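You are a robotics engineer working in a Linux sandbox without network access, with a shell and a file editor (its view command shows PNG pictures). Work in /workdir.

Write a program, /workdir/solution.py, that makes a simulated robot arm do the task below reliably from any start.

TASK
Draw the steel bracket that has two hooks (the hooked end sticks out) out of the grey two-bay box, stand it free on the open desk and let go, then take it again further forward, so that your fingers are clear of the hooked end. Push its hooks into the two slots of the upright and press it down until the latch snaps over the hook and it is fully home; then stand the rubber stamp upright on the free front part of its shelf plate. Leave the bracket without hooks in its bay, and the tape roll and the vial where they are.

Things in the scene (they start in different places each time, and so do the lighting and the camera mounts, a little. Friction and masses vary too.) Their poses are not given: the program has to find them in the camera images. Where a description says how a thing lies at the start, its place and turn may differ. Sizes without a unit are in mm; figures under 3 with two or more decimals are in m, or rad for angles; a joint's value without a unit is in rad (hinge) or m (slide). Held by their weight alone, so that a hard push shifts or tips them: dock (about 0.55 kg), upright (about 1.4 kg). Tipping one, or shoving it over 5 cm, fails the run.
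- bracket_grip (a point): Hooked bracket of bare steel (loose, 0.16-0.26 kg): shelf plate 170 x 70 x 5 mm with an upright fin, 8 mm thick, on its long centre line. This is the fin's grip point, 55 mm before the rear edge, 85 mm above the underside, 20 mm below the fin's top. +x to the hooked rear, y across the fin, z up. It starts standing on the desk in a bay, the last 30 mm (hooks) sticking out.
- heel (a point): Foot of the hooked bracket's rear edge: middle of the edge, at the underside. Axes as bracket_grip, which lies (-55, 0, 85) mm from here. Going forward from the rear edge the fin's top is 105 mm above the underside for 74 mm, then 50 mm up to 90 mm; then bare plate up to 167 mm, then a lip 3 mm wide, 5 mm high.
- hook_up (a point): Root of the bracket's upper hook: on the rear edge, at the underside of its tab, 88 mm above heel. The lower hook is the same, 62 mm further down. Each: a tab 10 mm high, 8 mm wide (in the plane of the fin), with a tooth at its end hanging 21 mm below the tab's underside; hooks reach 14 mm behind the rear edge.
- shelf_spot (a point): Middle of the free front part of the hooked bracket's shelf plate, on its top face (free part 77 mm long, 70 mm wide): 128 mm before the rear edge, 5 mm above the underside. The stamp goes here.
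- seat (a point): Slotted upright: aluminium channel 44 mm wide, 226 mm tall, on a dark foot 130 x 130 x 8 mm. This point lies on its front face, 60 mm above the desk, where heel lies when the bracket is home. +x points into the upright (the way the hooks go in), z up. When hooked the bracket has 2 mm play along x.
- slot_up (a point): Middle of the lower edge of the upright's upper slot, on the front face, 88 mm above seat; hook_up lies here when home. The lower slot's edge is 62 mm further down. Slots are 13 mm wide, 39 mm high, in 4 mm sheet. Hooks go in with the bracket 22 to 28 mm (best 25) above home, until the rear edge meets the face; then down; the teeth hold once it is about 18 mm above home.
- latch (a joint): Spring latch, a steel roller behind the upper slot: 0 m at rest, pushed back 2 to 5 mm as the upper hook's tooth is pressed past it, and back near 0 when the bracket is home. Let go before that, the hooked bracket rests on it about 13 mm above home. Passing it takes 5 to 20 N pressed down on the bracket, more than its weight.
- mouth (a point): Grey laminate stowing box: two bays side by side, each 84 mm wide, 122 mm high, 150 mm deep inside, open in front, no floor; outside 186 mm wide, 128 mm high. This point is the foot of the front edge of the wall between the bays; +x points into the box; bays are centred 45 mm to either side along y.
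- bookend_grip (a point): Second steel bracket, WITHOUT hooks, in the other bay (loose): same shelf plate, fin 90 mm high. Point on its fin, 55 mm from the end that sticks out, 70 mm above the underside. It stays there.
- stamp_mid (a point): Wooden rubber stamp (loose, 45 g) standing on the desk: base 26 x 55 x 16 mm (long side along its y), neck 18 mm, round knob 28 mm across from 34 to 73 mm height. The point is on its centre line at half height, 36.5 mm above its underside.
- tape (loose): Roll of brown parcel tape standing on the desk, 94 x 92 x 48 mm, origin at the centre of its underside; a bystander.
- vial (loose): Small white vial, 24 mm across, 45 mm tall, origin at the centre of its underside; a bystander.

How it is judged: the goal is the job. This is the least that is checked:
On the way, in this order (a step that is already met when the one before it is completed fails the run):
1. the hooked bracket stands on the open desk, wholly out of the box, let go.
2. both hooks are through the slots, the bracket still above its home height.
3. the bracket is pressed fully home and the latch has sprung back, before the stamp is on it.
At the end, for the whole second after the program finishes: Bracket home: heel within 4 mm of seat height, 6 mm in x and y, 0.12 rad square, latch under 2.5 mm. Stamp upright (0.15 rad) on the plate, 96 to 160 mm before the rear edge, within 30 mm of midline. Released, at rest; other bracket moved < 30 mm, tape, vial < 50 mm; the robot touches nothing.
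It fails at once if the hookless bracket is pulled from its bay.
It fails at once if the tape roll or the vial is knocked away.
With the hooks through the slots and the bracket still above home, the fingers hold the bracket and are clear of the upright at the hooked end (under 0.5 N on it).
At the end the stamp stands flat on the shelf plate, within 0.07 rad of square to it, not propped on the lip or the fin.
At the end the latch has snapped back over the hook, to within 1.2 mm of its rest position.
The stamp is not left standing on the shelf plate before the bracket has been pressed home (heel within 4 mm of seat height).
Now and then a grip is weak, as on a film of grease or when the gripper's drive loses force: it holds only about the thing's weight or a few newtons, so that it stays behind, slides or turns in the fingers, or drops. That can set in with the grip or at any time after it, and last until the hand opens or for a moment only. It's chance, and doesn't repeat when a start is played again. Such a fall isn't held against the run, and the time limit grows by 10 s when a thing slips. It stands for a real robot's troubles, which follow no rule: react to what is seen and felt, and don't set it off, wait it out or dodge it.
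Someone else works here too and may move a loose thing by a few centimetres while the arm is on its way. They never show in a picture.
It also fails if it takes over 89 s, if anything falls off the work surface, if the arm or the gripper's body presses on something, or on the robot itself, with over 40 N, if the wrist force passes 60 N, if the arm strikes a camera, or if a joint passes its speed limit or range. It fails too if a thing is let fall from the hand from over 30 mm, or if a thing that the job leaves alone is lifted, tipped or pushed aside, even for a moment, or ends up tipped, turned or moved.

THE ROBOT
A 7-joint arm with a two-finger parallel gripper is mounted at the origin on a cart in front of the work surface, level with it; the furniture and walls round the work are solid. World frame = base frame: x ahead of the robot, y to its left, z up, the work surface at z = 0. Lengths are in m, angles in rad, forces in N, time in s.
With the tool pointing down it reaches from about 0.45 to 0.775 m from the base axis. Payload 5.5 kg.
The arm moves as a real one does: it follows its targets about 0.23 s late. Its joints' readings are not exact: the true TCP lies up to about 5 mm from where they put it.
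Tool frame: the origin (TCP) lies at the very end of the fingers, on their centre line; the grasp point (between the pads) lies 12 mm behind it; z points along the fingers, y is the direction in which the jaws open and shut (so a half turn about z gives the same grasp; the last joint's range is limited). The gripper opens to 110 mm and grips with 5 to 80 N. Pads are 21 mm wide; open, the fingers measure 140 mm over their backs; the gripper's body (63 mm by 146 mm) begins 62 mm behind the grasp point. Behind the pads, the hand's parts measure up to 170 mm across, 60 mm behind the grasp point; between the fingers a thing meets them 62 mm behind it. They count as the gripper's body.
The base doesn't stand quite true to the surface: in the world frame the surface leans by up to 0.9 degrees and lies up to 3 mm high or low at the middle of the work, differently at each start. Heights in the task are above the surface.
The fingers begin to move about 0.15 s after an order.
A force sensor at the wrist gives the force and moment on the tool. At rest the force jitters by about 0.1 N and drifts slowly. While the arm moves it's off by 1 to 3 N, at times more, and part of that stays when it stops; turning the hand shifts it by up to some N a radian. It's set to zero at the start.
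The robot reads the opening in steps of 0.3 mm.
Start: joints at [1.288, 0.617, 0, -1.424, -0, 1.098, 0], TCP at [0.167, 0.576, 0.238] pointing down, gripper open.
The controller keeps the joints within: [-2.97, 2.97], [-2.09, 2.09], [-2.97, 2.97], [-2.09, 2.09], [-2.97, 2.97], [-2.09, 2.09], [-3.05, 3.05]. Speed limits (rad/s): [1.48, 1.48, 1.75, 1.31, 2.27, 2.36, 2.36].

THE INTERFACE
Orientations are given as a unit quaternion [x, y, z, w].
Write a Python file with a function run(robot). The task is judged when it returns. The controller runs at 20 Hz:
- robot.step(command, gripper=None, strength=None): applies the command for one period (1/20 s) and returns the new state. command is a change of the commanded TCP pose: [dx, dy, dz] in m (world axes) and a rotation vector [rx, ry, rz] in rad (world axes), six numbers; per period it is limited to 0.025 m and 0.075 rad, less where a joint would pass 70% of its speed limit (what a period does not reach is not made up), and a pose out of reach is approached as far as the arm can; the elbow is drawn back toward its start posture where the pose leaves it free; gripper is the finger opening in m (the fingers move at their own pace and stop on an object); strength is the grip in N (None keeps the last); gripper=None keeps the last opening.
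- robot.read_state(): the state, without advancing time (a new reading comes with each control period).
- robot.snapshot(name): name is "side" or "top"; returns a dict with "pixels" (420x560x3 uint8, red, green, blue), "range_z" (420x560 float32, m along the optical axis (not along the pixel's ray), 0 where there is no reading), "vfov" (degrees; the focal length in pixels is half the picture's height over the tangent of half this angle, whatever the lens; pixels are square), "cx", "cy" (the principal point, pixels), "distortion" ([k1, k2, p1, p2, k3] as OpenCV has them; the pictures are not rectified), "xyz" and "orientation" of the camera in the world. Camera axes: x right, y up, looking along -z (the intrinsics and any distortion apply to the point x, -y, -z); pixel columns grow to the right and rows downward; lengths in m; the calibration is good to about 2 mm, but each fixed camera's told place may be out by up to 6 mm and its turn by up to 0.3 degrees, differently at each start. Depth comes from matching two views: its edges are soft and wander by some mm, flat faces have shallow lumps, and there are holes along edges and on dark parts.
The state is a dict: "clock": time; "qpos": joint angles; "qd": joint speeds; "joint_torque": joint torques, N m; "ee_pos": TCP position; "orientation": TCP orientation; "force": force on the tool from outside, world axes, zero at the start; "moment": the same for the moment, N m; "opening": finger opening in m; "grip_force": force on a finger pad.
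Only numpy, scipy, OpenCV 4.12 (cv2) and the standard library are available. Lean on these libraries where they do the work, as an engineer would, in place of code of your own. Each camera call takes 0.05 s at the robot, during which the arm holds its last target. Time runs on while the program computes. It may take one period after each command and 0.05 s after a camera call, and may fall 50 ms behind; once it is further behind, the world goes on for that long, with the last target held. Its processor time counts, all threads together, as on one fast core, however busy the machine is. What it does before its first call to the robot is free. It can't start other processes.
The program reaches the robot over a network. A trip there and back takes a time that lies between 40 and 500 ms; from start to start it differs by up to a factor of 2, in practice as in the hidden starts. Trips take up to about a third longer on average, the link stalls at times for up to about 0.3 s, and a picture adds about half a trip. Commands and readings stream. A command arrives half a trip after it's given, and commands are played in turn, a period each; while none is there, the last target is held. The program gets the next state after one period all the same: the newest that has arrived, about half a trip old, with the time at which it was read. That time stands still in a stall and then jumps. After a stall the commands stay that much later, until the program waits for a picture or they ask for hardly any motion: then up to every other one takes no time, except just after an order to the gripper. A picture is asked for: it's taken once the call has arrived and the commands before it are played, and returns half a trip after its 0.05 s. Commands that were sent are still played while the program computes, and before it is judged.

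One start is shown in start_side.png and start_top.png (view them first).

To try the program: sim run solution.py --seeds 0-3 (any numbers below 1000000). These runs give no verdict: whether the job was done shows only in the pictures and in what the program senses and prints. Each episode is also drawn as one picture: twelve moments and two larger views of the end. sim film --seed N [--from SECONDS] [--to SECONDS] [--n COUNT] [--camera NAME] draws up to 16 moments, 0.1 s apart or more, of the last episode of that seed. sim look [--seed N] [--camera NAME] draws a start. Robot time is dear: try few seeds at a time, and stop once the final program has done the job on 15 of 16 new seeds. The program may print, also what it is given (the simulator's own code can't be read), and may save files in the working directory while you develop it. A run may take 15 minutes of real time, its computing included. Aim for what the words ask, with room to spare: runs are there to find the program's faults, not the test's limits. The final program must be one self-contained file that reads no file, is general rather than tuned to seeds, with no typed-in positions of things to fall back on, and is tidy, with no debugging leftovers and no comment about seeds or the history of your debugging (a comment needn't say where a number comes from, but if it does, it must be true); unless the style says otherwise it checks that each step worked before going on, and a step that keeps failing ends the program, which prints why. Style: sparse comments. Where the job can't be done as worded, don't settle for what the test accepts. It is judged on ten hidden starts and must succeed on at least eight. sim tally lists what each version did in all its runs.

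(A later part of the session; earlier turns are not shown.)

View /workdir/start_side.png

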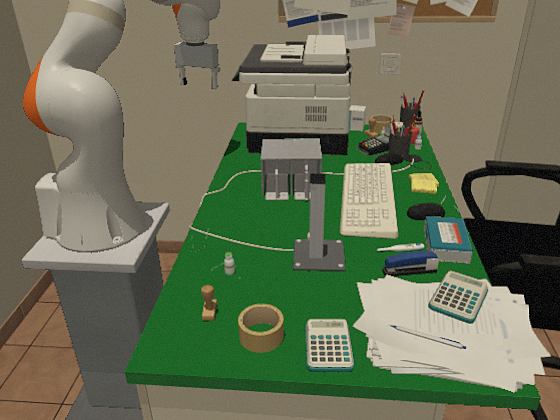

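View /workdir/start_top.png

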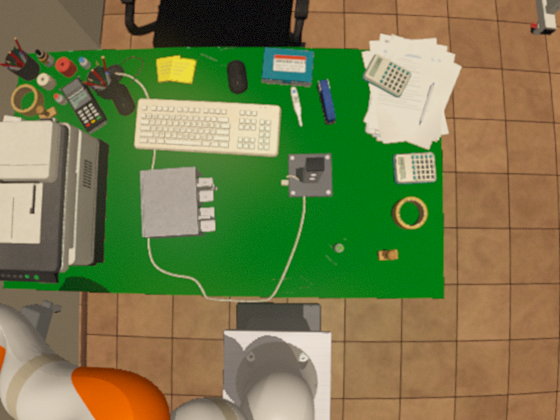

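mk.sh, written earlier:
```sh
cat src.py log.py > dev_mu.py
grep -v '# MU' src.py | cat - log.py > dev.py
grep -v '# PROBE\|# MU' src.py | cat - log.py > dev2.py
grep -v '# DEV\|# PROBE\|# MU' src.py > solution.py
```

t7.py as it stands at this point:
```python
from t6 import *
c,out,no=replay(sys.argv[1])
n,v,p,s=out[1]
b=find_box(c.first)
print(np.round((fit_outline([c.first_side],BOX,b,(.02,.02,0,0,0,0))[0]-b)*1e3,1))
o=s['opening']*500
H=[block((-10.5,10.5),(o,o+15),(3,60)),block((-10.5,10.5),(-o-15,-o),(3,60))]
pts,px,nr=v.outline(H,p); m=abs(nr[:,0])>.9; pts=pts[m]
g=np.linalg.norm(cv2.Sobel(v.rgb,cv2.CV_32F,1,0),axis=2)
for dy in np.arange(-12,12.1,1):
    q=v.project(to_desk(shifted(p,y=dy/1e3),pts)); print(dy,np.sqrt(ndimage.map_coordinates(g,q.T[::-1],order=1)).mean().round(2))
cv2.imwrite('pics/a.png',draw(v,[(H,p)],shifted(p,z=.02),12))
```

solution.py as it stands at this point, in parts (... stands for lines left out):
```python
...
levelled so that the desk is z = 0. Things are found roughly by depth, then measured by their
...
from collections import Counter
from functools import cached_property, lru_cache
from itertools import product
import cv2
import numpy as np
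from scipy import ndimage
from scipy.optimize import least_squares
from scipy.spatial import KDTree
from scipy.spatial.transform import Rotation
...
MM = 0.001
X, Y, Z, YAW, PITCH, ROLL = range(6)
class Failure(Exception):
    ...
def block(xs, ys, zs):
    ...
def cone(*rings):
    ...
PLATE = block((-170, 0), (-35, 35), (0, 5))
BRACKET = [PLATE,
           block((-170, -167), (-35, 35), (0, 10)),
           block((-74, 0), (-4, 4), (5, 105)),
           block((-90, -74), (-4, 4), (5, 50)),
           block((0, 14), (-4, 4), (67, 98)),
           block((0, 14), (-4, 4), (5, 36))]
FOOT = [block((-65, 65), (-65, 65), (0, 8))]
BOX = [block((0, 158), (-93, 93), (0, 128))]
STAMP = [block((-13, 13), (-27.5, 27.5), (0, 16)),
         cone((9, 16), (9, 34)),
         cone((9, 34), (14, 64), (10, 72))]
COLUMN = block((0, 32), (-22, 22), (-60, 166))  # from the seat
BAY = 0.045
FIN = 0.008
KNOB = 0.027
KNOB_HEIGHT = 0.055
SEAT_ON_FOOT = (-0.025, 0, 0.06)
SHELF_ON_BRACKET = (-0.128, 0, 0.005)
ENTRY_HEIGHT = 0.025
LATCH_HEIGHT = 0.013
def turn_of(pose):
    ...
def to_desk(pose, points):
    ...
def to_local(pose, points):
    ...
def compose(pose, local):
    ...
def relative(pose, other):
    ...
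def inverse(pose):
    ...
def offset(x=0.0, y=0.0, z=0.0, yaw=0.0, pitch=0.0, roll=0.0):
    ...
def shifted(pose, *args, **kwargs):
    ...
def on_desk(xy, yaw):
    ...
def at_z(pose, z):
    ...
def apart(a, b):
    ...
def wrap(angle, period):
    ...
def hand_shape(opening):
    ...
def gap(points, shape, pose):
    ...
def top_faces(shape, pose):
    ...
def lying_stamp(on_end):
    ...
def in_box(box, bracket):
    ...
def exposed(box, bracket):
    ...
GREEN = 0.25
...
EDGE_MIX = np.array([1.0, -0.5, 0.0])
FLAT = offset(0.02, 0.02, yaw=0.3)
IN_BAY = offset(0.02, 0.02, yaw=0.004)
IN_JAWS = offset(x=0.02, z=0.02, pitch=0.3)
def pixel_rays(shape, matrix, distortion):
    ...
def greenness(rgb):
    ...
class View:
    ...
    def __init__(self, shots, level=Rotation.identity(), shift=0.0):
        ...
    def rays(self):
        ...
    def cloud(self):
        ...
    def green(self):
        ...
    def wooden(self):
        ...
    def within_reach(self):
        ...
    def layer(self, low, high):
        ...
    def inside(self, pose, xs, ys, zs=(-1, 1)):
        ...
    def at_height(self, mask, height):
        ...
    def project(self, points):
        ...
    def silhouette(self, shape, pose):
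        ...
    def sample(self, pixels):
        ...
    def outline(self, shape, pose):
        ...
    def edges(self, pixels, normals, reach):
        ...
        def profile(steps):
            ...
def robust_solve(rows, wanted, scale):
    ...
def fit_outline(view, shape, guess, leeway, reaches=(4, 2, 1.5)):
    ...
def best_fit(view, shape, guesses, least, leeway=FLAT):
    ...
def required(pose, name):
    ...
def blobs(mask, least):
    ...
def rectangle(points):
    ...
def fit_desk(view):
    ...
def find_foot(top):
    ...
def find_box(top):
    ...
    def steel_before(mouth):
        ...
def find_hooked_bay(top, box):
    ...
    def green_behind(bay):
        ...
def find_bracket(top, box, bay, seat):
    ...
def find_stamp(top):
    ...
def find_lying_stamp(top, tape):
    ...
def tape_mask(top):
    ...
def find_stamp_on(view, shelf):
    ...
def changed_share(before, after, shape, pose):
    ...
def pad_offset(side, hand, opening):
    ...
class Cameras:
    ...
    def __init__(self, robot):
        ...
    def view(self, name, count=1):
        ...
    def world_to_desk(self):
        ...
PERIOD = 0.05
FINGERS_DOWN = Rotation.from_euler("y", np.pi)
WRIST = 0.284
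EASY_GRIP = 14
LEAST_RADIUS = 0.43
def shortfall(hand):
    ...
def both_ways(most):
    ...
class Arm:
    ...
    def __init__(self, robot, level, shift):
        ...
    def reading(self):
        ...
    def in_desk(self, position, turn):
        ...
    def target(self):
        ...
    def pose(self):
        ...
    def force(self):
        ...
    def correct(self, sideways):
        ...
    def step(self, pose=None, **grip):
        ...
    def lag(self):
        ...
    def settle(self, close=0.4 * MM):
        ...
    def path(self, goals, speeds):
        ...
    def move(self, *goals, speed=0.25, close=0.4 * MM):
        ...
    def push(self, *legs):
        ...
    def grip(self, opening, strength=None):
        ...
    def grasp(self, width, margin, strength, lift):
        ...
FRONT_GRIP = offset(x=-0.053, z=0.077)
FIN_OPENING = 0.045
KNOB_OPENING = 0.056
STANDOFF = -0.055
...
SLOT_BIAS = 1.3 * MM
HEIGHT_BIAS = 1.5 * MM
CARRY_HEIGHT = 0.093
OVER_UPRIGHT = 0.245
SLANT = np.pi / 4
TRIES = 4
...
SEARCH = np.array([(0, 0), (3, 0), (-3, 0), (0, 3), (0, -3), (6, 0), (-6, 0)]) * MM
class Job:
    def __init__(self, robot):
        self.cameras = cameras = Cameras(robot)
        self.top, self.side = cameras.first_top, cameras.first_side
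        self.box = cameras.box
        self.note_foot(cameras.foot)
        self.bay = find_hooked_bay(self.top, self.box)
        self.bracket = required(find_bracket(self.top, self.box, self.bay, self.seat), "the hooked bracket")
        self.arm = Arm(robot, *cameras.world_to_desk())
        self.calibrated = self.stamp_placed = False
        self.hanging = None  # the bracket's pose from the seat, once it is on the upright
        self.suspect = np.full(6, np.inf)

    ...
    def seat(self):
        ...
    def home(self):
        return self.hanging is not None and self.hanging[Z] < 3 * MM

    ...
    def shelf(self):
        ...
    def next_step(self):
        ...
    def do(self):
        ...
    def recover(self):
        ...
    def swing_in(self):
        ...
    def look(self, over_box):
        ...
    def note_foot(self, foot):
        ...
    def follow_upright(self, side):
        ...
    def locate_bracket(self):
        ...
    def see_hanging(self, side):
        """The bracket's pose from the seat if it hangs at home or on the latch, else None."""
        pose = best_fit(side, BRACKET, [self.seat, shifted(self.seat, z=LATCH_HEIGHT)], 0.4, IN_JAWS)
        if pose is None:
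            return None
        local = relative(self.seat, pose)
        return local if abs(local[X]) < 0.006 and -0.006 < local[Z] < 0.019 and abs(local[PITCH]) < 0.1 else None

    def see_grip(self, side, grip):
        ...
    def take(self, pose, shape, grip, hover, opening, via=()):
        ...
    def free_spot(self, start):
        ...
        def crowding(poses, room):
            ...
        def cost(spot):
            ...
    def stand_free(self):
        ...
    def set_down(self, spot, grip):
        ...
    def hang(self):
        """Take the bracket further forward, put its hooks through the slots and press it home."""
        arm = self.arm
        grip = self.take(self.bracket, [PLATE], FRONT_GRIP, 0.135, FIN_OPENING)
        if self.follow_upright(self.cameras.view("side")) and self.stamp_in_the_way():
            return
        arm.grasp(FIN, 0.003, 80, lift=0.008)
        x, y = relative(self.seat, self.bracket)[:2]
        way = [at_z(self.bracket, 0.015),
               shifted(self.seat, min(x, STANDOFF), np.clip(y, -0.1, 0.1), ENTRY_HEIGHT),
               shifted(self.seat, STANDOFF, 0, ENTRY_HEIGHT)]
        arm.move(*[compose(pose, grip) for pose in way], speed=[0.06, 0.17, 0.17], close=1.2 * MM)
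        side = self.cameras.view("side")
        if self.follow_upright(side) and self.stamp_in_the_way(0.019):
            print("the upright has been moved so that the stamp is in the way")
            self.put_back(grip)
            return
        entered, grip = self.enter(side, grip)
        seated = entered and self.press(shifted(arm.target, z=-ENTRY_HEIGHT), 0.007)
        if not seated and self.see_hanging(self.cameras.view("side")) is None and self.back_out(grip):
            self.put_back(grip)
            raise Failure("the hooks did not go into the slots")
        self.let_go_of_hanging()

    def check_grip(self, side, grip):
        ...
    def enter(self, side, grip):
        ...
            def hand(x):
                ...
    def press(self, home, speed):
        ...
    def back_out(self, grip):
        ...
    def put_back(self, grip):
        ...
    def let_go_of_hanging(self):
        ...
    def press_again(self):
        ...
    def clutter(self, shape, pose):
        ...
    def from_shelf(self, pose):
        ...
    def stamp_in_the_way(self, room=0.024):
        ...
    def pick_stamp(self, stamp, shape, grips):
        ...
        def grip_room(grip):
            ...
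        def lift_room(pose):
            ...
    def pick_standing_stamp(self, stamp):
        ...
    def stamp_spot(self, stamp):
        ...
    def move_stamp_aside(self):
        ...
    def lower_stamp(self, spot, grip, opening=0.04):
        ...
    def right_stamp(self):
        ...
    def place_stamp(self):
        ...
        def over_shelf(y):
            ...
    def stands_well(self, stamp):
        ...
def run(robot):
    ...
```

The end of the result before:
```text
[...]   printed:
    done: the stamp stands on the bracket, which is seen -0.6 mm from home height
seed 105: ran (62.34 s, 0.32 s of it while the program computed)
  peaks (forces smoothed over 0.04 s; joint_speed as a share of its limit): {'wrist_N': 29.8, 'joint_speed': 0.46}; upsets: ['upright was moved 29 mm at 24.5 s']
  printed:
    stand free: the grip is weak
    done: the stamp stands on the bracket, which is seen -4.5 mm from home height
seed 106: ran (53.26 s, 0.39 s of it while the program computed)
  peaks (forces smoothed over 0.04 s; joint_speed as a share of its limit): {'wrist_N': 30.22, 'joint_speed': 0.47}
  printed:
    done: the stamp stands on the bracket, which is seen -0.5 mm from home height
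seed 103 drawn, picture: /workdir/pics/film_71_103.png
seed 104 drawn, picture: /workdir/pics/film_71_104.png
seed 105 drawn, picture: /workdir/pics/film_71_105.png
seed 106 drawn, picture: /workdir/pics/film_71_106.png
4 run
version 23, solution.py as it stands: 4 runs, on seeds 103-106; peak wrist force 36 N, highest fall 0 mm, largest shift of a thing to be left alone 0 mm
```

```bash
cd /workdir && cat > ends.py <<'E'
import sys,glob,os,cv2,numpy as np
ims=[]
for s in sys.argv[1:]:
    f=max(glob.glob(f'pics/film_*_{s}.png'),key=os.path.getmtime); im=cv2.imread(f)
    c=cv2.resize(im[830:1070,780:1080],None,fx=2,fy=2,interpolation=cv2.INTER_CUBIC)
    c=np.clip(c*(110/c.mean()),0,255).astype(np.uint8); cv2.putText(c,s,(5,25),0,.9,(0,255,255),2); ims.append(c)
ims+=[ims[0]*0]*(-len(ims)%3)
cv2.imwrite('pics/a.png',np.vstack([np.hstack(ims[i:i+3]) for i in range(0,len(ims),3)]))
E
python3 ends.py 100 101 102 103 104 105 106; sim run dev2.py --seeds 105 | grep -v 'change\|steel'
```

View /workdir/pics/a.png

```text
seed 105: ran (52.36 s, 0.33 s of it while the program computed)
  peaks (forces smoothed over 0.04 s; joint_speed as a share of its limit): {'wrist_N': 30.03, 'joint_speed': 0.46}; upsets: ['upright was moved 29 mm at 14.1 s']
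  printed:
      0.0    fit 1 3 0.94
      0.0    fit 1 1 0.7
      0.0    fit 4 1 0.59
      0.6 seat [622.1, -122.9, 60.0, -0.2, 0.0, 0.0] box [483.9, 282.2, 0.0, 1580.1, 0.0, 0.0] bracket [529.2, 254.8, 0.0, -1559.7, 0.0, 0.0]
      3.2 == stand free
      3.2 spot [552.2, 57.2, 0.0, -0.2, 0.0, 0.0]
      5.0    pads 7.5 60.4
     15.7 set down [0.9, 0.4, -0.3, 0.2, -1.7, 0.4]
     18.5    fit 1 3 0.95
     18.5 foot [22.1, 18.9, 0.0, -1.7, 0.0, 0.0]
     18.5    fit 6 2 0.97
     18.5 miss [4.6, 5.3, -0.0, 6.7, 1.7, -0.4] 0.01798941798941799
     18.5    fit 3 6 0.98
     18.5 room 0.16980509636981717
     18.5 == hang
     22.9    fit 1 1 0.86
     22.9 follow [-0.0, -0.0, 0.0, 0.6, 0.0, 0.0] 0.86
     26.6    fit 1 1 0.85
     26.6 follow [0.1, -0.0, 0.0, 0.2, 0.0, 0.0] 0.86
     26.6    fit 6 1 0.82
     26.6 slip [-0.2, -0.0, -0.9, -0.0, -0.8, 0.0]
     31.6 enter 0.0 0.0 0.6112397989362109
     36.3 press True [-0.0, 0.0, -0.8, 0.0, 0.0, 0.0]
     37.6    fit 1 1 0.77
     37.6 follow [1.2, 0.2, 0.0, 1.7, 0.0, 0.0] 0.86
     37.6    fit 6 2 0.58
     37.6 hanging [3.0, 0.0, -4.8, 0.0, -17.7, -0.0]
     37.6 == place stamp
     37.6    fit 3 6 0.98
     37.6 stamp [446.3, -306.1, 0.0, 280.5, 0.0, 0.0] grip [0.0, 0.0, 50.0, 0.0, 0.0, 0.0] 0.023093296284731203
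     43.8 escape [0.0, 0.0, 8.0, 0.0, 0.0, 0.0]
     46.1    fit 1 1 0.77
     46.1 follow [1.3, 0.5, 0.0, -1.0, 0.0, 0.0] 0.86
     49.4 lowered [-0.0, 0.0, -1.9, 0.0, 0.0, 0.0]
     50.9 placed [1.8, 1.9, 0.0, 0.0, 0.0, 0.0]
     50.9 done: the stamp stands on the bracket, which is seen -4.8 mm from home height
    log 38452
seed 105 drawn, picture: /workdir/pics/film_72_105.png
1 run
```

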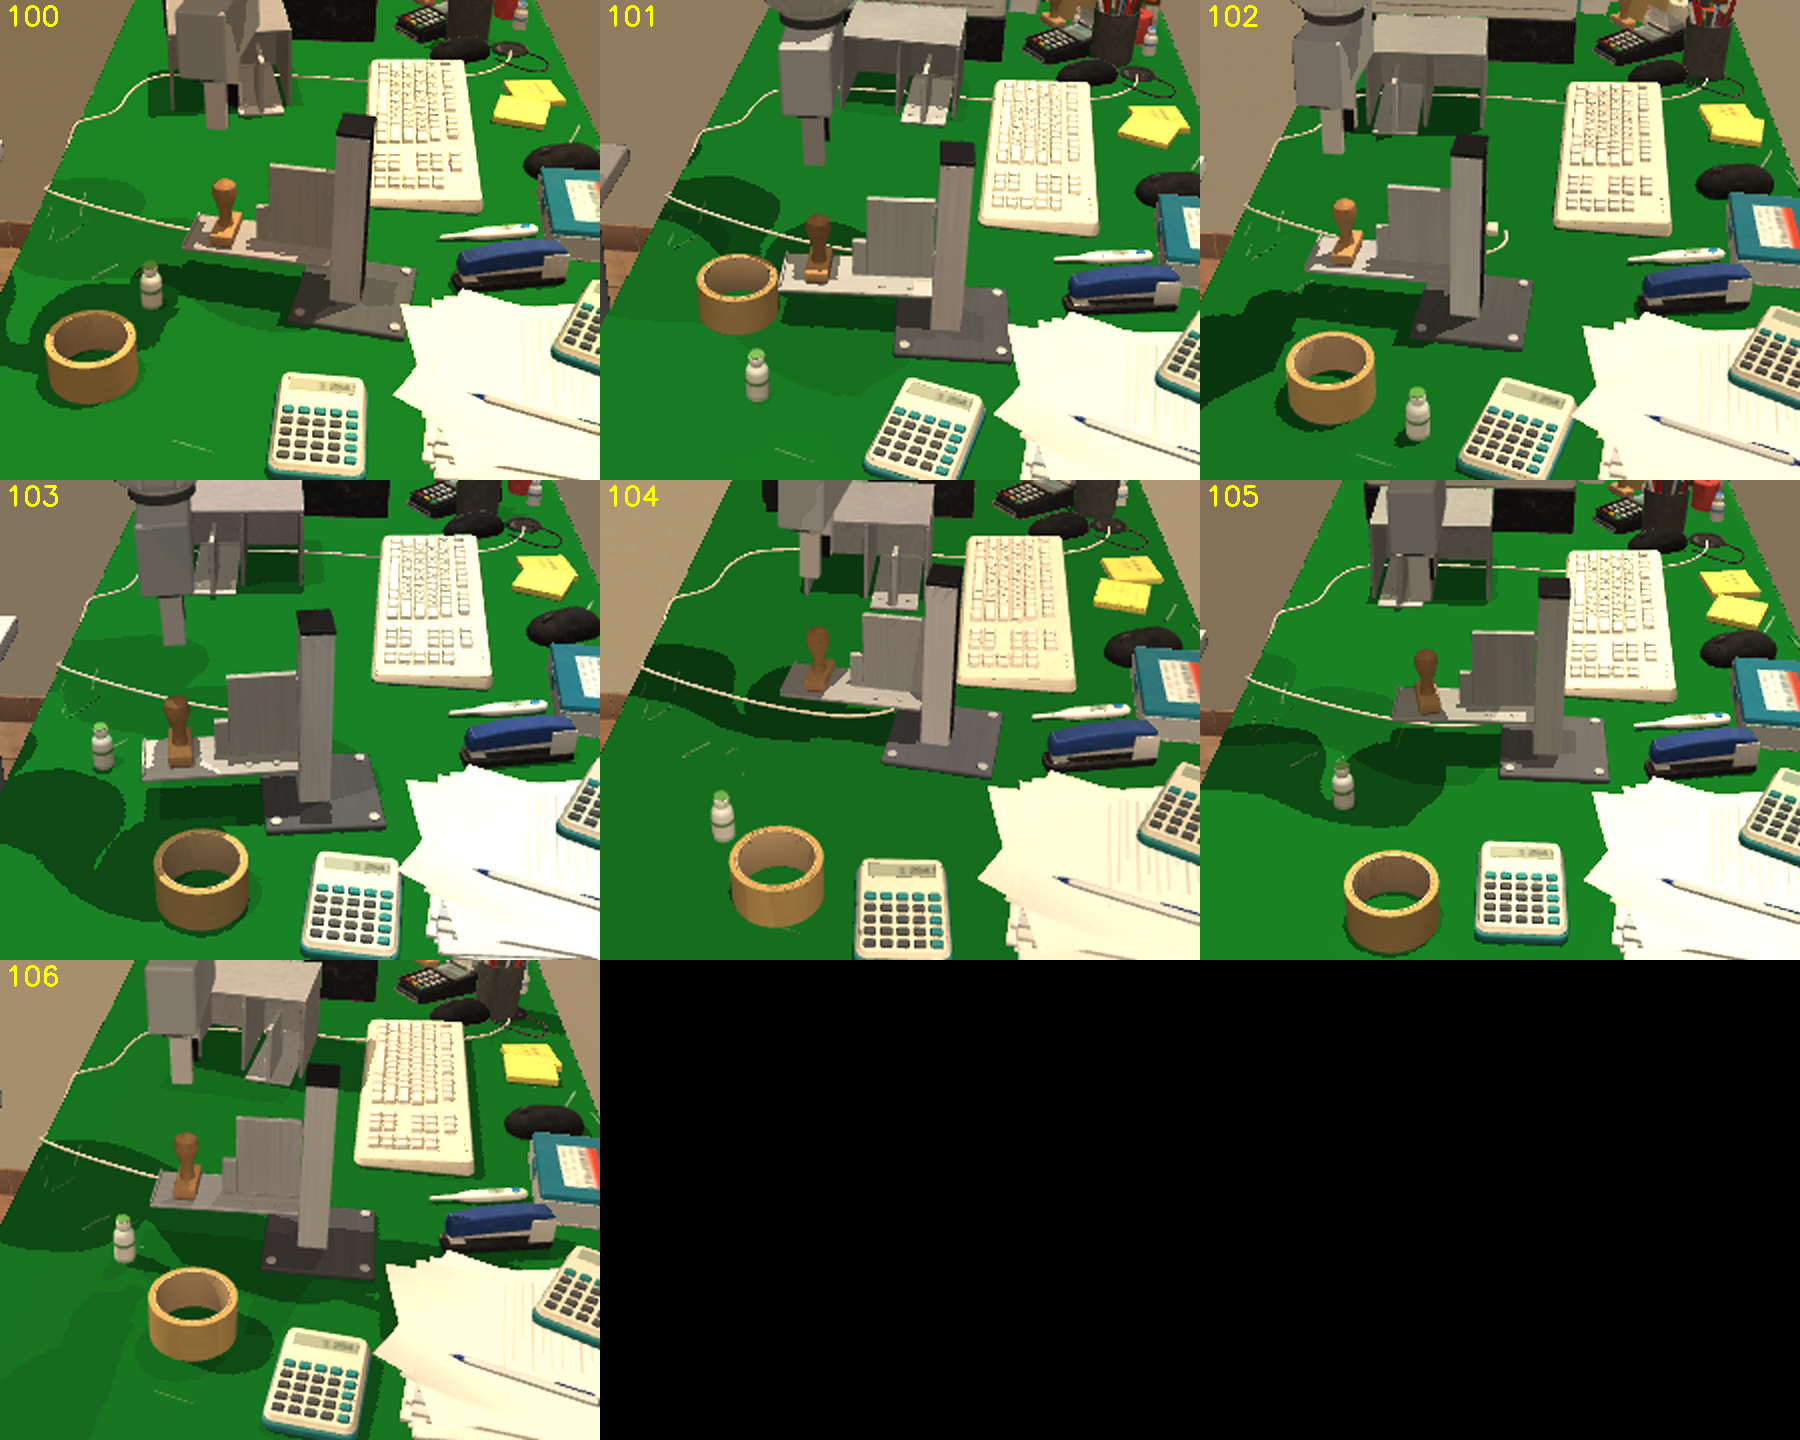

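```bash
cd /workdir && python3 - <<'E'
s=open('src.py').read()
def rep(a,b):
    global s
    assert s.count(a)==1,(s.count(a),a); s=s.replace(a,b)
rep("self.calibrated = self.stamp_placed = False","self.calibrated = self.felt_home = self.stamp_placed = False")
rep("self.hanging[Z] < 3 * MM\n","self.hanging[Z] < (LATCH_HEIGHT / 2 if self.felt_home else 3 * MM)\n")
rep("-0.006 < local[Z] < 0.019","-0.009 < local[Z] < 0.019")
rep('''        seated = entered and self.press(shifted(arm.target, z=-ENTRY_HEIGHT), 0.007)
        if not seated and self''','''        self.felt_home = entered and self.press(shifted(arm.target, z=-ENTRY_HEIGHT), 0.007)
        if not self.felt_home and self''')
open('src.py','w').write(s)
E
sh mk.sh; awk 'length>120' solution.py; sim run solution.py --seeds 107-110; sim tally | tail -1
```

```text
seed 107: ran (49.91 s, 0.59 s of it while the program computed)
  peaks (forces smoothed over 0.04 s; joint_speed as a share of its limit): {'wrist_N': 21.44, 'joint_speed': 0.45}
  printed:
    done: the stamp stands on the bracket, which is seen +0.1 mm from home height
seed 108: ran (51.8 s, 0.25 s of it while the program computed)
  peaks (forces smoothed over 0.04 s; joint_speed as a share of its limit): {'wrist_N': 26.66, 'joint_speed': 0.47}; upsets: ['upright was moved 27 mm at 11.5 s']
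  printed:
    done: the stamp stands on the bracket, which is seen -1.5 mm from home height
seed 109: ran (53.18 s, 0.37 s of it while the program computed)
  peaks (forces smoothed over 0.04 s; joint_speed as a share of its limit): {'wrist_N': 28.84, 'joint_speed': 0.44}
  printed:
    done: the stamp stands on the bracket, which is seen -0.3 mm from home height
seed 110: ran (53.23 s, 0.34 s of it while the program computed)
  peaks (forces smoothed over 0.04 s; joint_speed as a share of its limit): {'wrist_N': 26.13, 'joint_speed': 0.55}
  printed:
    done: the stamp stands on the bracket, which is seen +0.4 mm from home height
seed 107 drawn, picture: /workdir/pics/film_76_107.png
seed 108 drawn, picture: /workdir/pics/film_76_108.png
seed 109 drawn, picture: /workdir/pics/film_76_109.png
seed 110 drawn, picture: /workdir/pics/film_76_110.png
4 run
version 25, solution.py as it stands: 4 runs, on seeds 107-110; peak wrist force 29 N, highest fall 0 mm, largest shift of a thing to be left alone 0 mm
```

```bash
cd /workdir && sim run solution.py --seeds 111-114 | grep -v drawn; sim tally | tail -1
```

```text
seed 111: ran (66.42 s, 0.39 s of it while the program computed)
  peaks (forces smoothed over 0.04 s; joint_speed as a share of its limit): {'wrist_N': 24.87, 'joint_speed': 0.51}
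  printed:
    place stamp: the grip is weak
    done: the stamp stands on the bracket, which is seen -1.2 mm from home height
seed 112: ran (52.89 s, 0.23 s of it while the program computed)
  peaks (forces smoothed over 0.04 s; joint_speed as a share of its limit): {'wrist_N': 29.45, 'joint_speed': 0.46}
  printed:
    done: the stamp stands on the bracket, which is seen +0.2 mm from home height
seed 113: ran (50.66 s, 0.42 s of it while the program computed)
  peaks (forces smoothed over 0.04 s; joint_speed as a share of its limit): {'wrist_N': 20.82, 'joint_speed': 0.51}
  printed:
    done: the stamp stands on the bracket, which is seen -2.1 mm from home height
seed 114: ran (51.13 s, 0.28 s of it while the program computed)
  peaks (forces smoothed over 0.04 s; joint_speed as a share of its limit): {'wrist_N': 23.76, 'joint_speed': 0.45}
  printed:
    done: the stamp stands on the bracket, which is seen -1.6 mm from home height
4 run
version 25, solution.py as it stands: 8 runs, on seeds 107-114; peak wrist force 29 N, highest fall 0 mm, largest shift of a thing to be left alone 0 mm
```

```bash
cd /workdir && sim run solution.py --seeds 115-118 | grep -v drawn; sim tally | tail -1
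```

```text
seed 115: ran (89.31 s, 0.48 s of it while the program computed)
  peaks (forces smoothed over 0.04 s; joint_speed as a share of its limit): {'wrist_N': 28.24, 'joint_speed': 0.45}
  printed:
    stand free: the grip is weak
    place stamp: the grip is weak
    done: the stamp stands on the bracket, which is seen -0.3 mm from home height
seed 116: ran (61.52 s, 0.31 s of it while the program computed)
  peaks (forces smoothed over 0.04 s; joint_speed as a share of its limit): {'wrist_N': 30.04, 'joint_speed': 0.47}
  printed:
    hang: the grip is weak
    done: the stamp stands on the bracket, which is seen -0.7 mm from home height
seed 117: ran (50.28 s, 0.18 s of it while the program computed)
  peaks (forces smoothed over 0.04 s; joint_speed as a share of its limit): {'wrist_N': 22.59, 'joint_speed': 0.57}; upsets: ['upright was moved 29 mm at 10.0 s']
  printed:
    done: the stamp stands on the bracket, which is seen -0.1 mm from home height
seed 118: ran (53.34 s, 0.27 s of it while the program computed)
  peaks (forces smoothed over 0.04 s; joint_speed as a share of its limit): {'wrist_N': 29.95, 'joint_speed': 0.47}; upsets: ['upright was moved 15 mm at 11.0 s']
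  printed:
    done: the stamp stands on the bracket, which is seen -6.4 mm from home height
4 run
version 25, solution.py as it stands: 12 runs, on seeds 107-118; peak wrist force 30 N, highest fall 0 mm, largest shift of a thing to be left alone 0 mm
```

```bash
cd /workdir && python3 ends.py 107 108 109 110 111 112 113 114 115 116 117 118
```

View /workdir/pics/a.png

```bash
cd /workdir && cp $(ls -t pics/film_*_115.png | head -1) pics/b.png
```

View /workdir/pics/b.png

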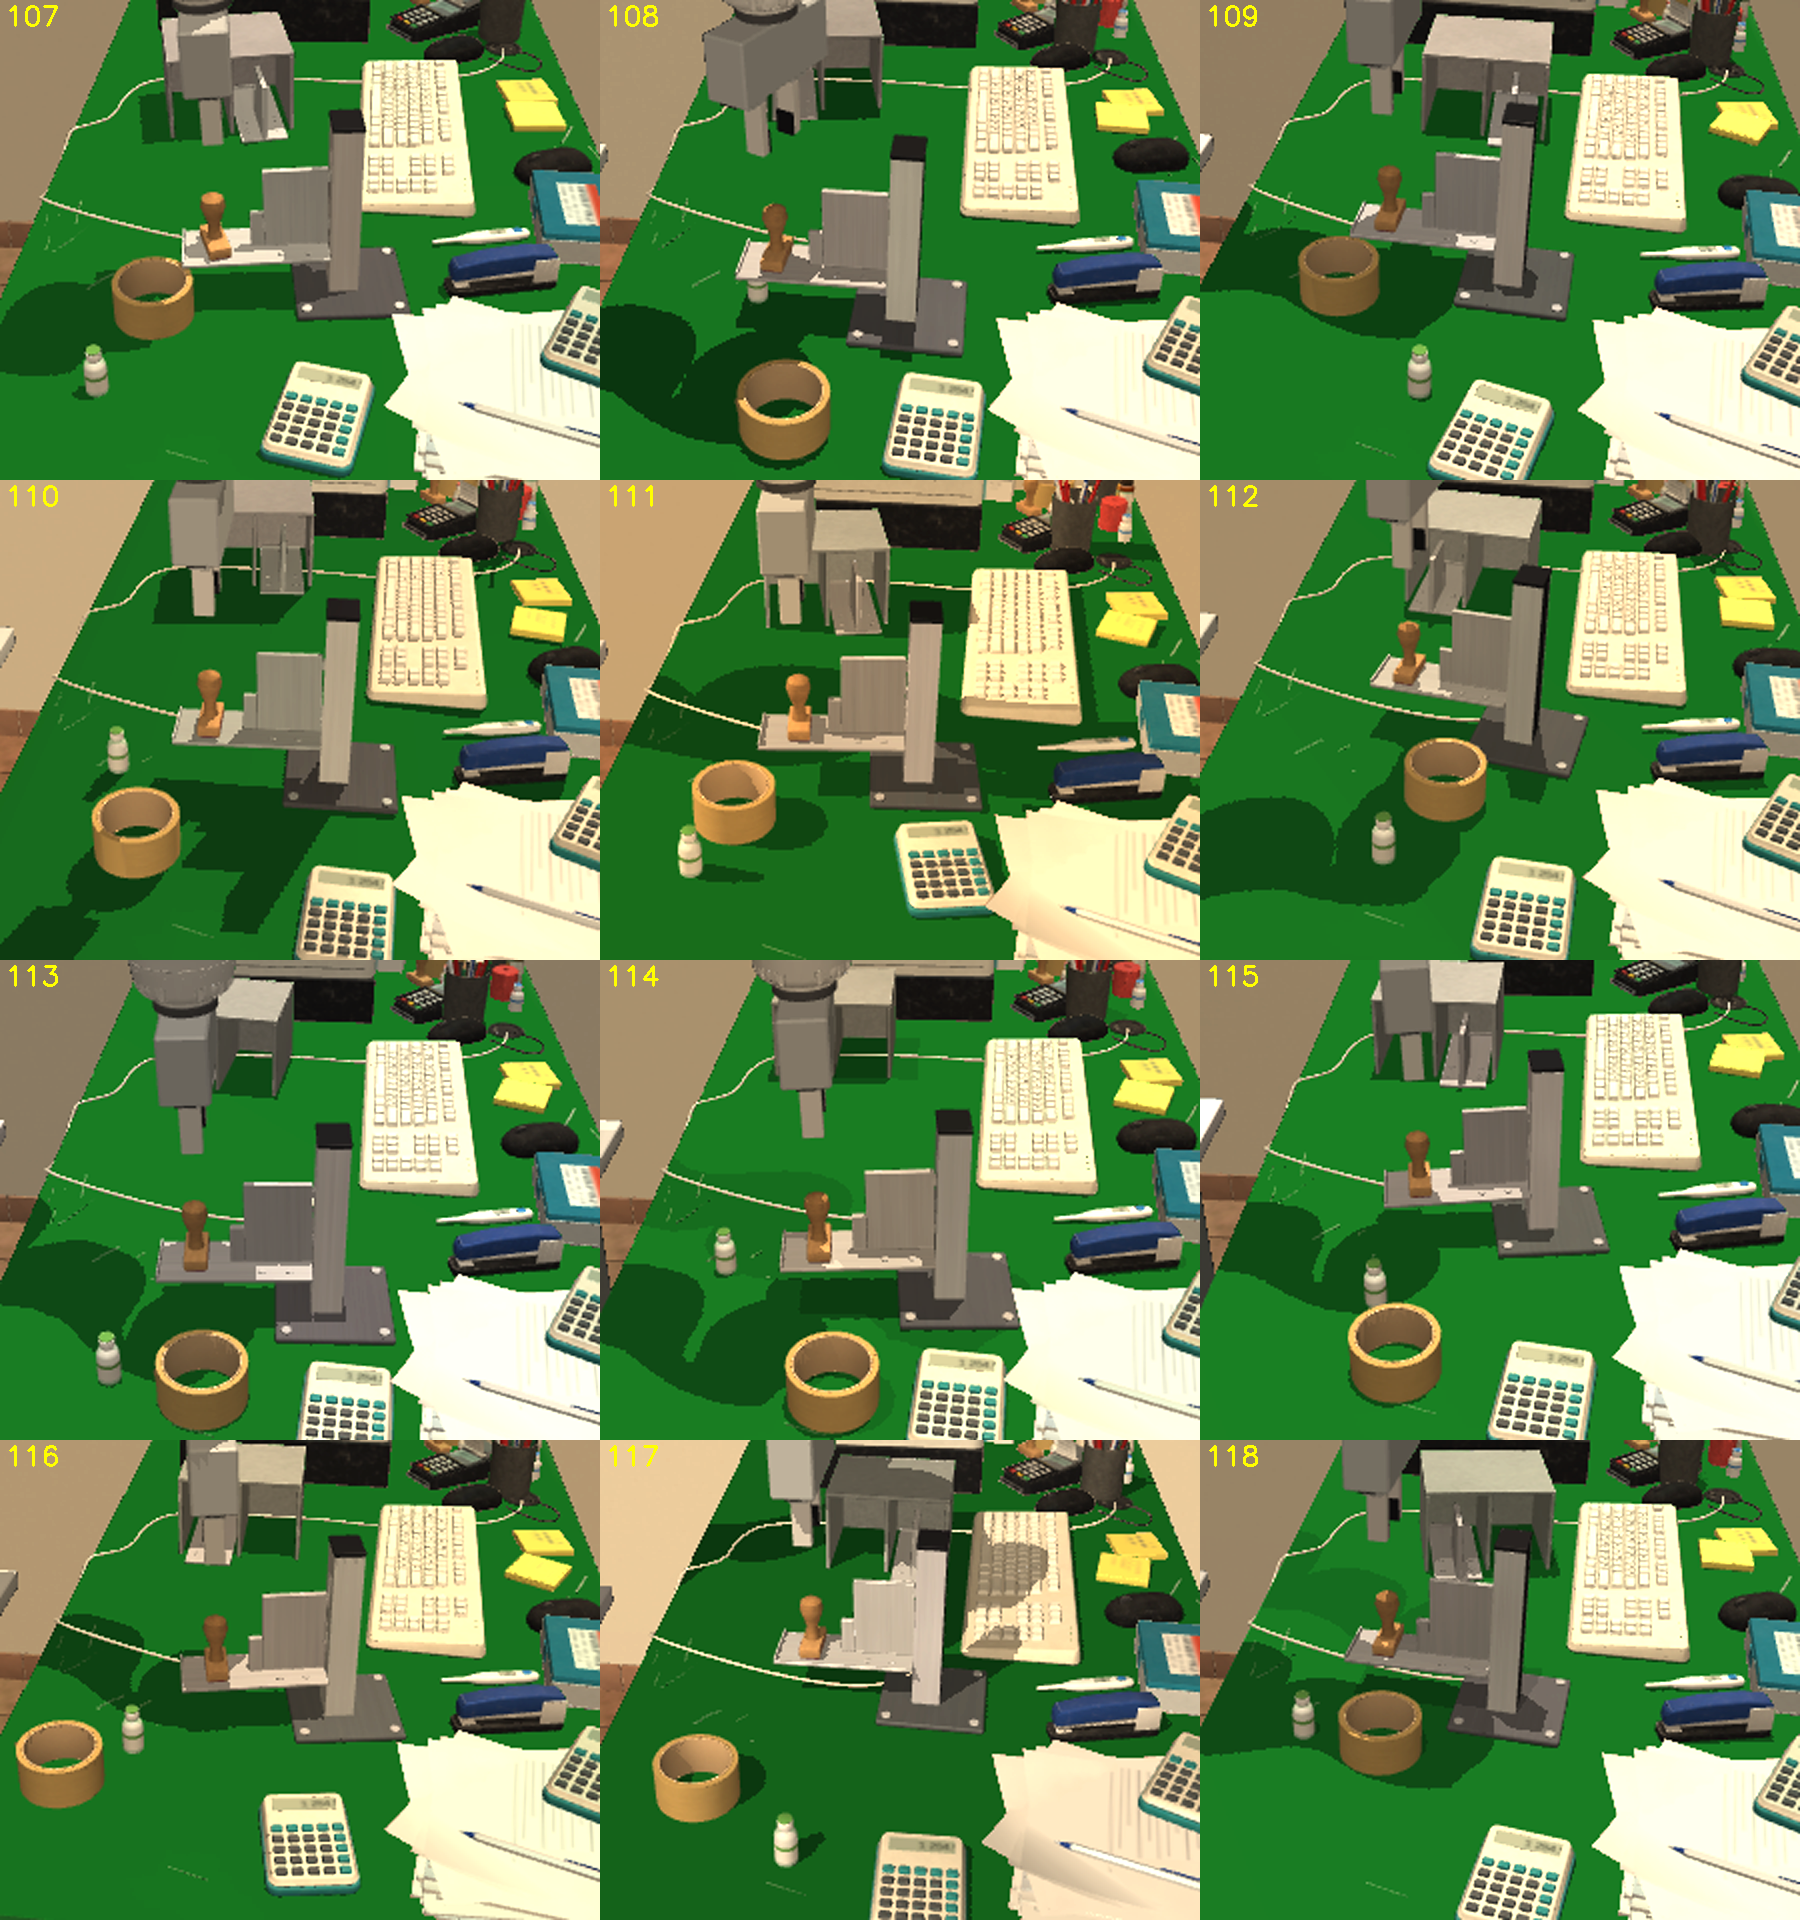

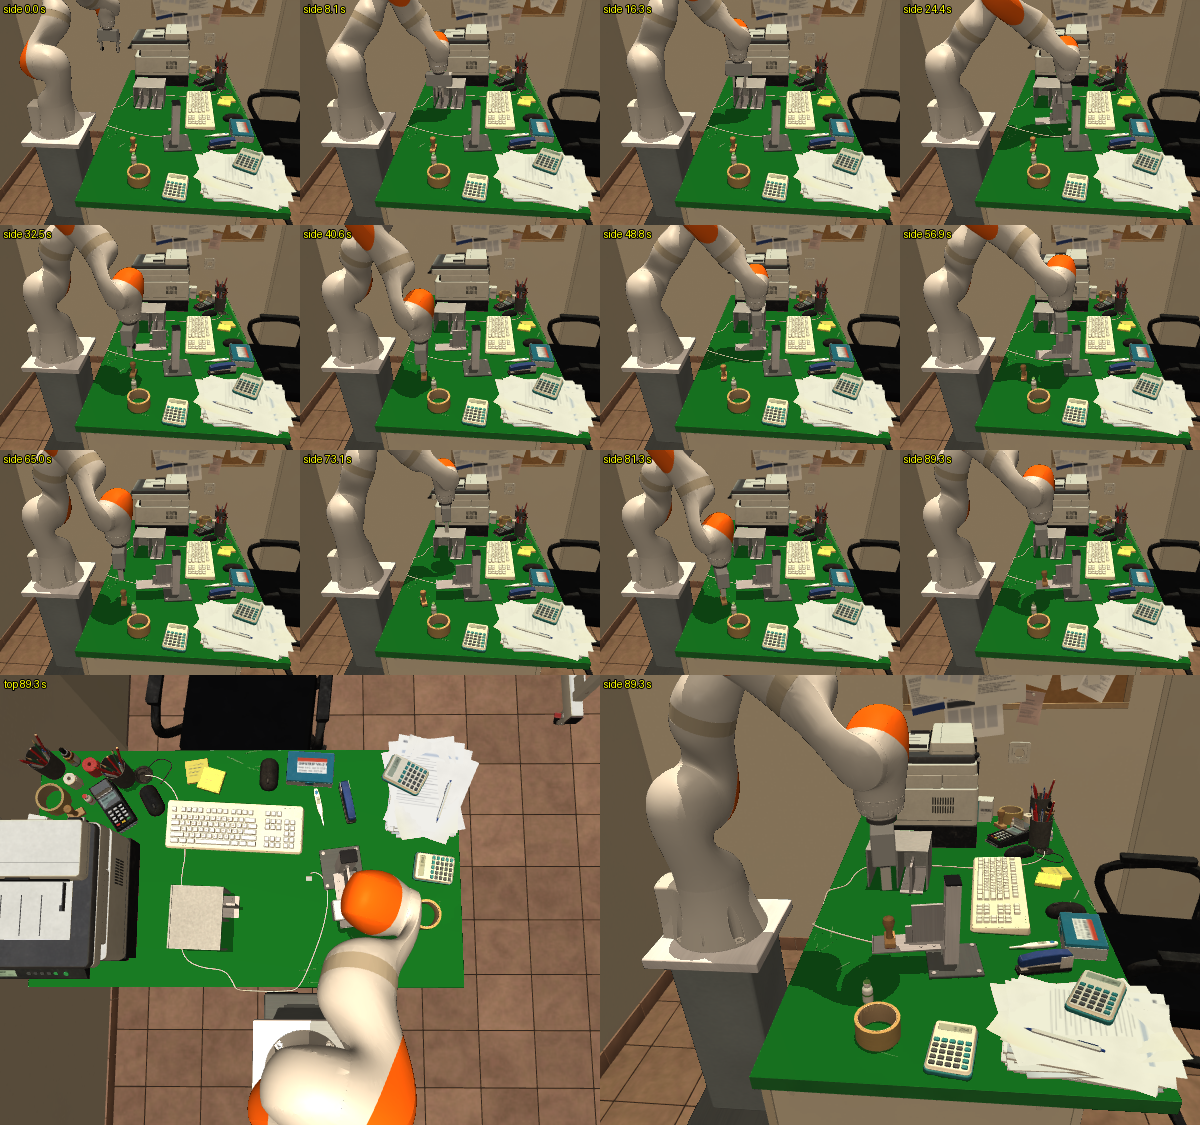

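```bash
cd /workdir && sim run solution.py --seeds 119-122 | grep -v drawn; sim tally | tail -8; python3 ends.py 119 120 121 122
```

View /workdir/pics/a.png

```text
seed 119: ran (62.71 s, 0.21 s of it while the program computed)
  peaks (forces smoothed over 0.04 s; joint_speed as a share of its limit): {'wrist_N': 26.93, 'joint_speed': 0.45}; upsets: ['upright was moved 27 mm at 22.4 s']
  printed:
    stand free: the grip is weak
    done: the stamp stands on the bracket, which is seen -4.5 mm from home height
seed 120: ran (52.43 s, 0.39 s of it while the program computed)
  peaks (forces smoothed over 0.04 s; joint_speed as a share of its limit): {'wrist_N': 28.82, 'joint_speed': 0.44}
  printed:
    done: the stamp stands on the bracket, which is seen -1.7 mm from home height
seed 121: ran (52.6 s, 0.25 s of it while the program computed)
  peaks (forces smoothed over 0.04 s; joint_speed as a share of its limit): {'wrist_N': 27.02, 'joint_speed': 0.47}; upsets: ['upright was moved 15 mm at 11.6 s']
  printed:
    done: the stamp stands on the bracket, which is seen -1.3 mm from home height
seed 122: ran (93.92 s, 0.82 s of it while the program computed)
  peaks (forces smoothed over 0.04 s; joint_speed as a share of its limit): {'wrist_N': 25.09, 'joint_speed': 0.57}; upsets: ['upright was moved 25 mm at 33.4 s']
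  printed:
    stand free: the grip is weak
    hang: the fingers closed to 16 mm, not 8 mm
    place stamp: the grip is weak
    done: the stamp stands on the bracket, which is seen -0.9 mm from home height
4 run
version 18, dev_g.py: 1 runs, on seeds 41; peak wrist force 25 N, highest fall 16 mm, largest shift of a thing to be left alone 0 mm
version 19, dev2.py: 3 runs, on seeds 40-42; peak wrist force 27 N, highest fall 0 mm, largest shift of a thing to be left alone 0 mm
version 20, solution.py: 4 runs, on seeds 100-103; peak wrist force 60 N, highest fall 0 mm, largest shift of a thing to be left alone 0 mm
version 21, dev2.py: 1 runs, on seeds 103; peak wrist force 60 N, highest fall 0 mm, largest shift of a thing to be left alone 0 mm
version 22, dev2.py: 1 runs, on seeds 103; peak wrist force 26 N, highest fall 0 mm, largest shift of a thing to be left alone 0 mm
version 23, solution.py: 4 runs, on seeds 103-106; peak wrist force 36 N, highest fall 0 mm, largest shift of a thing to be left alone 0 mm
version 24, dev2.py: 1 runs, on seeds 105; peak wrist force 30 N, highest fall 0 mm, largest shift of a thing to be left alone 0 mm
version 25, solution.py as it stands: 16 runs, on seeds 107-122; peak wrist force 30 N, highest fall 2 mm, largest shift of a thing to be left alone 0 mm
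```

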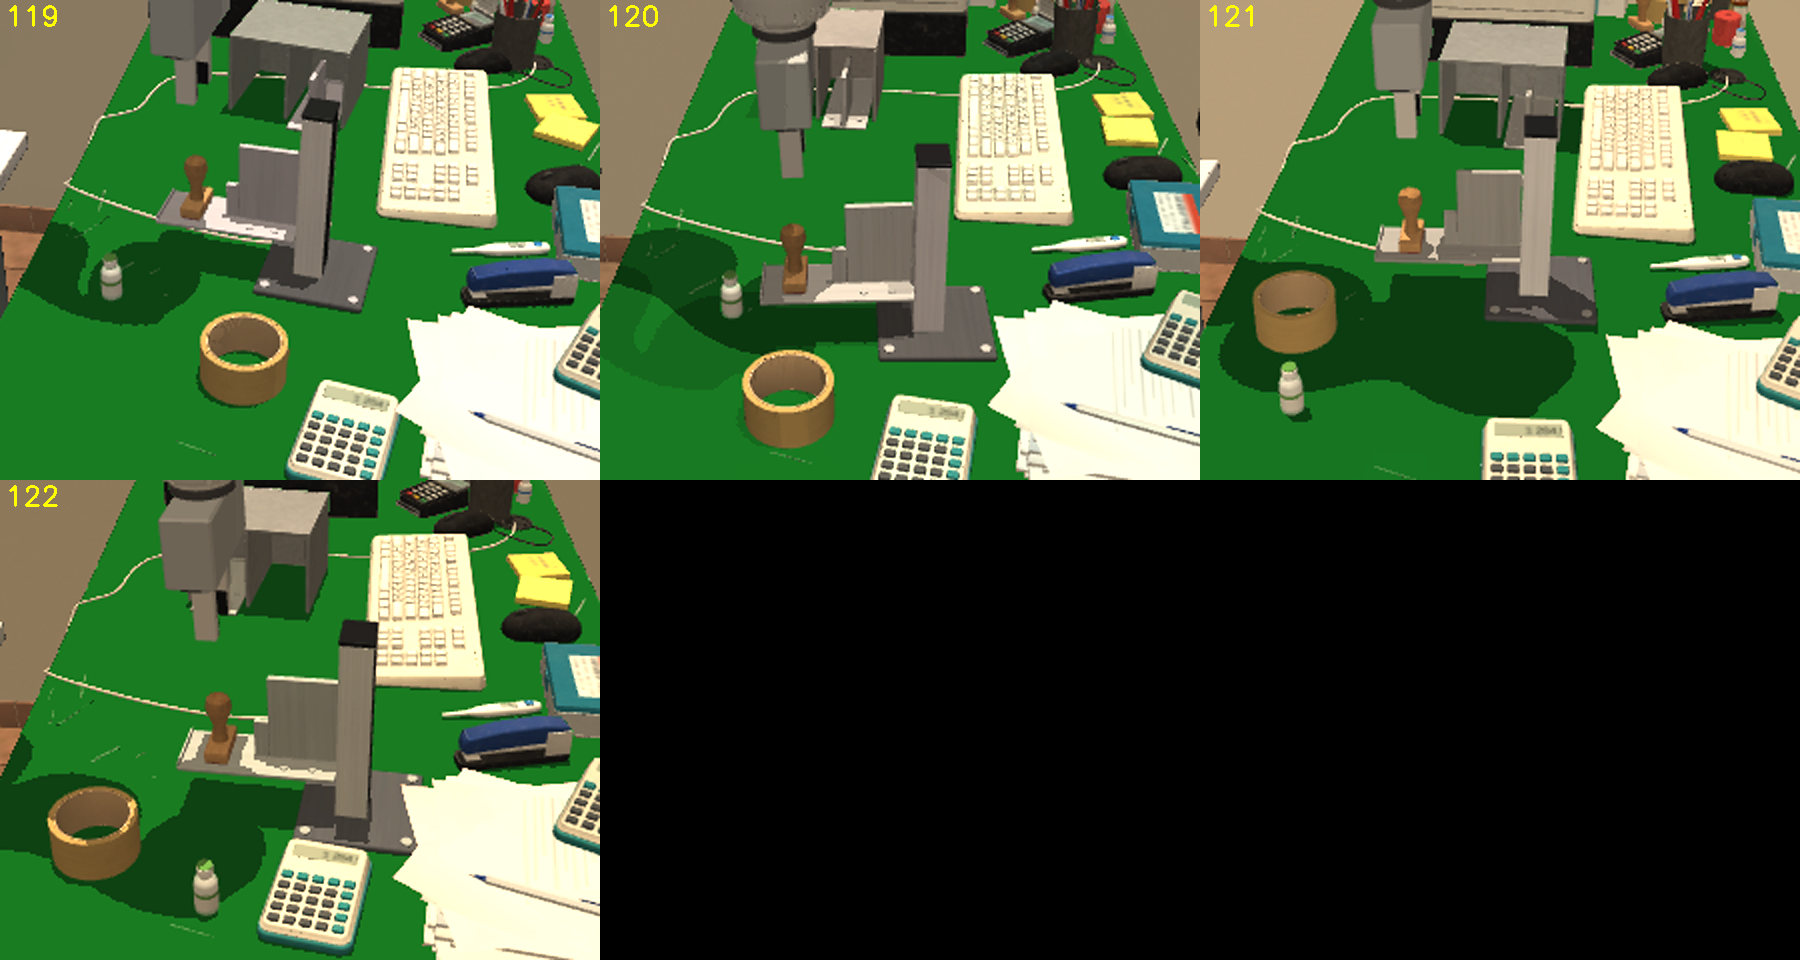

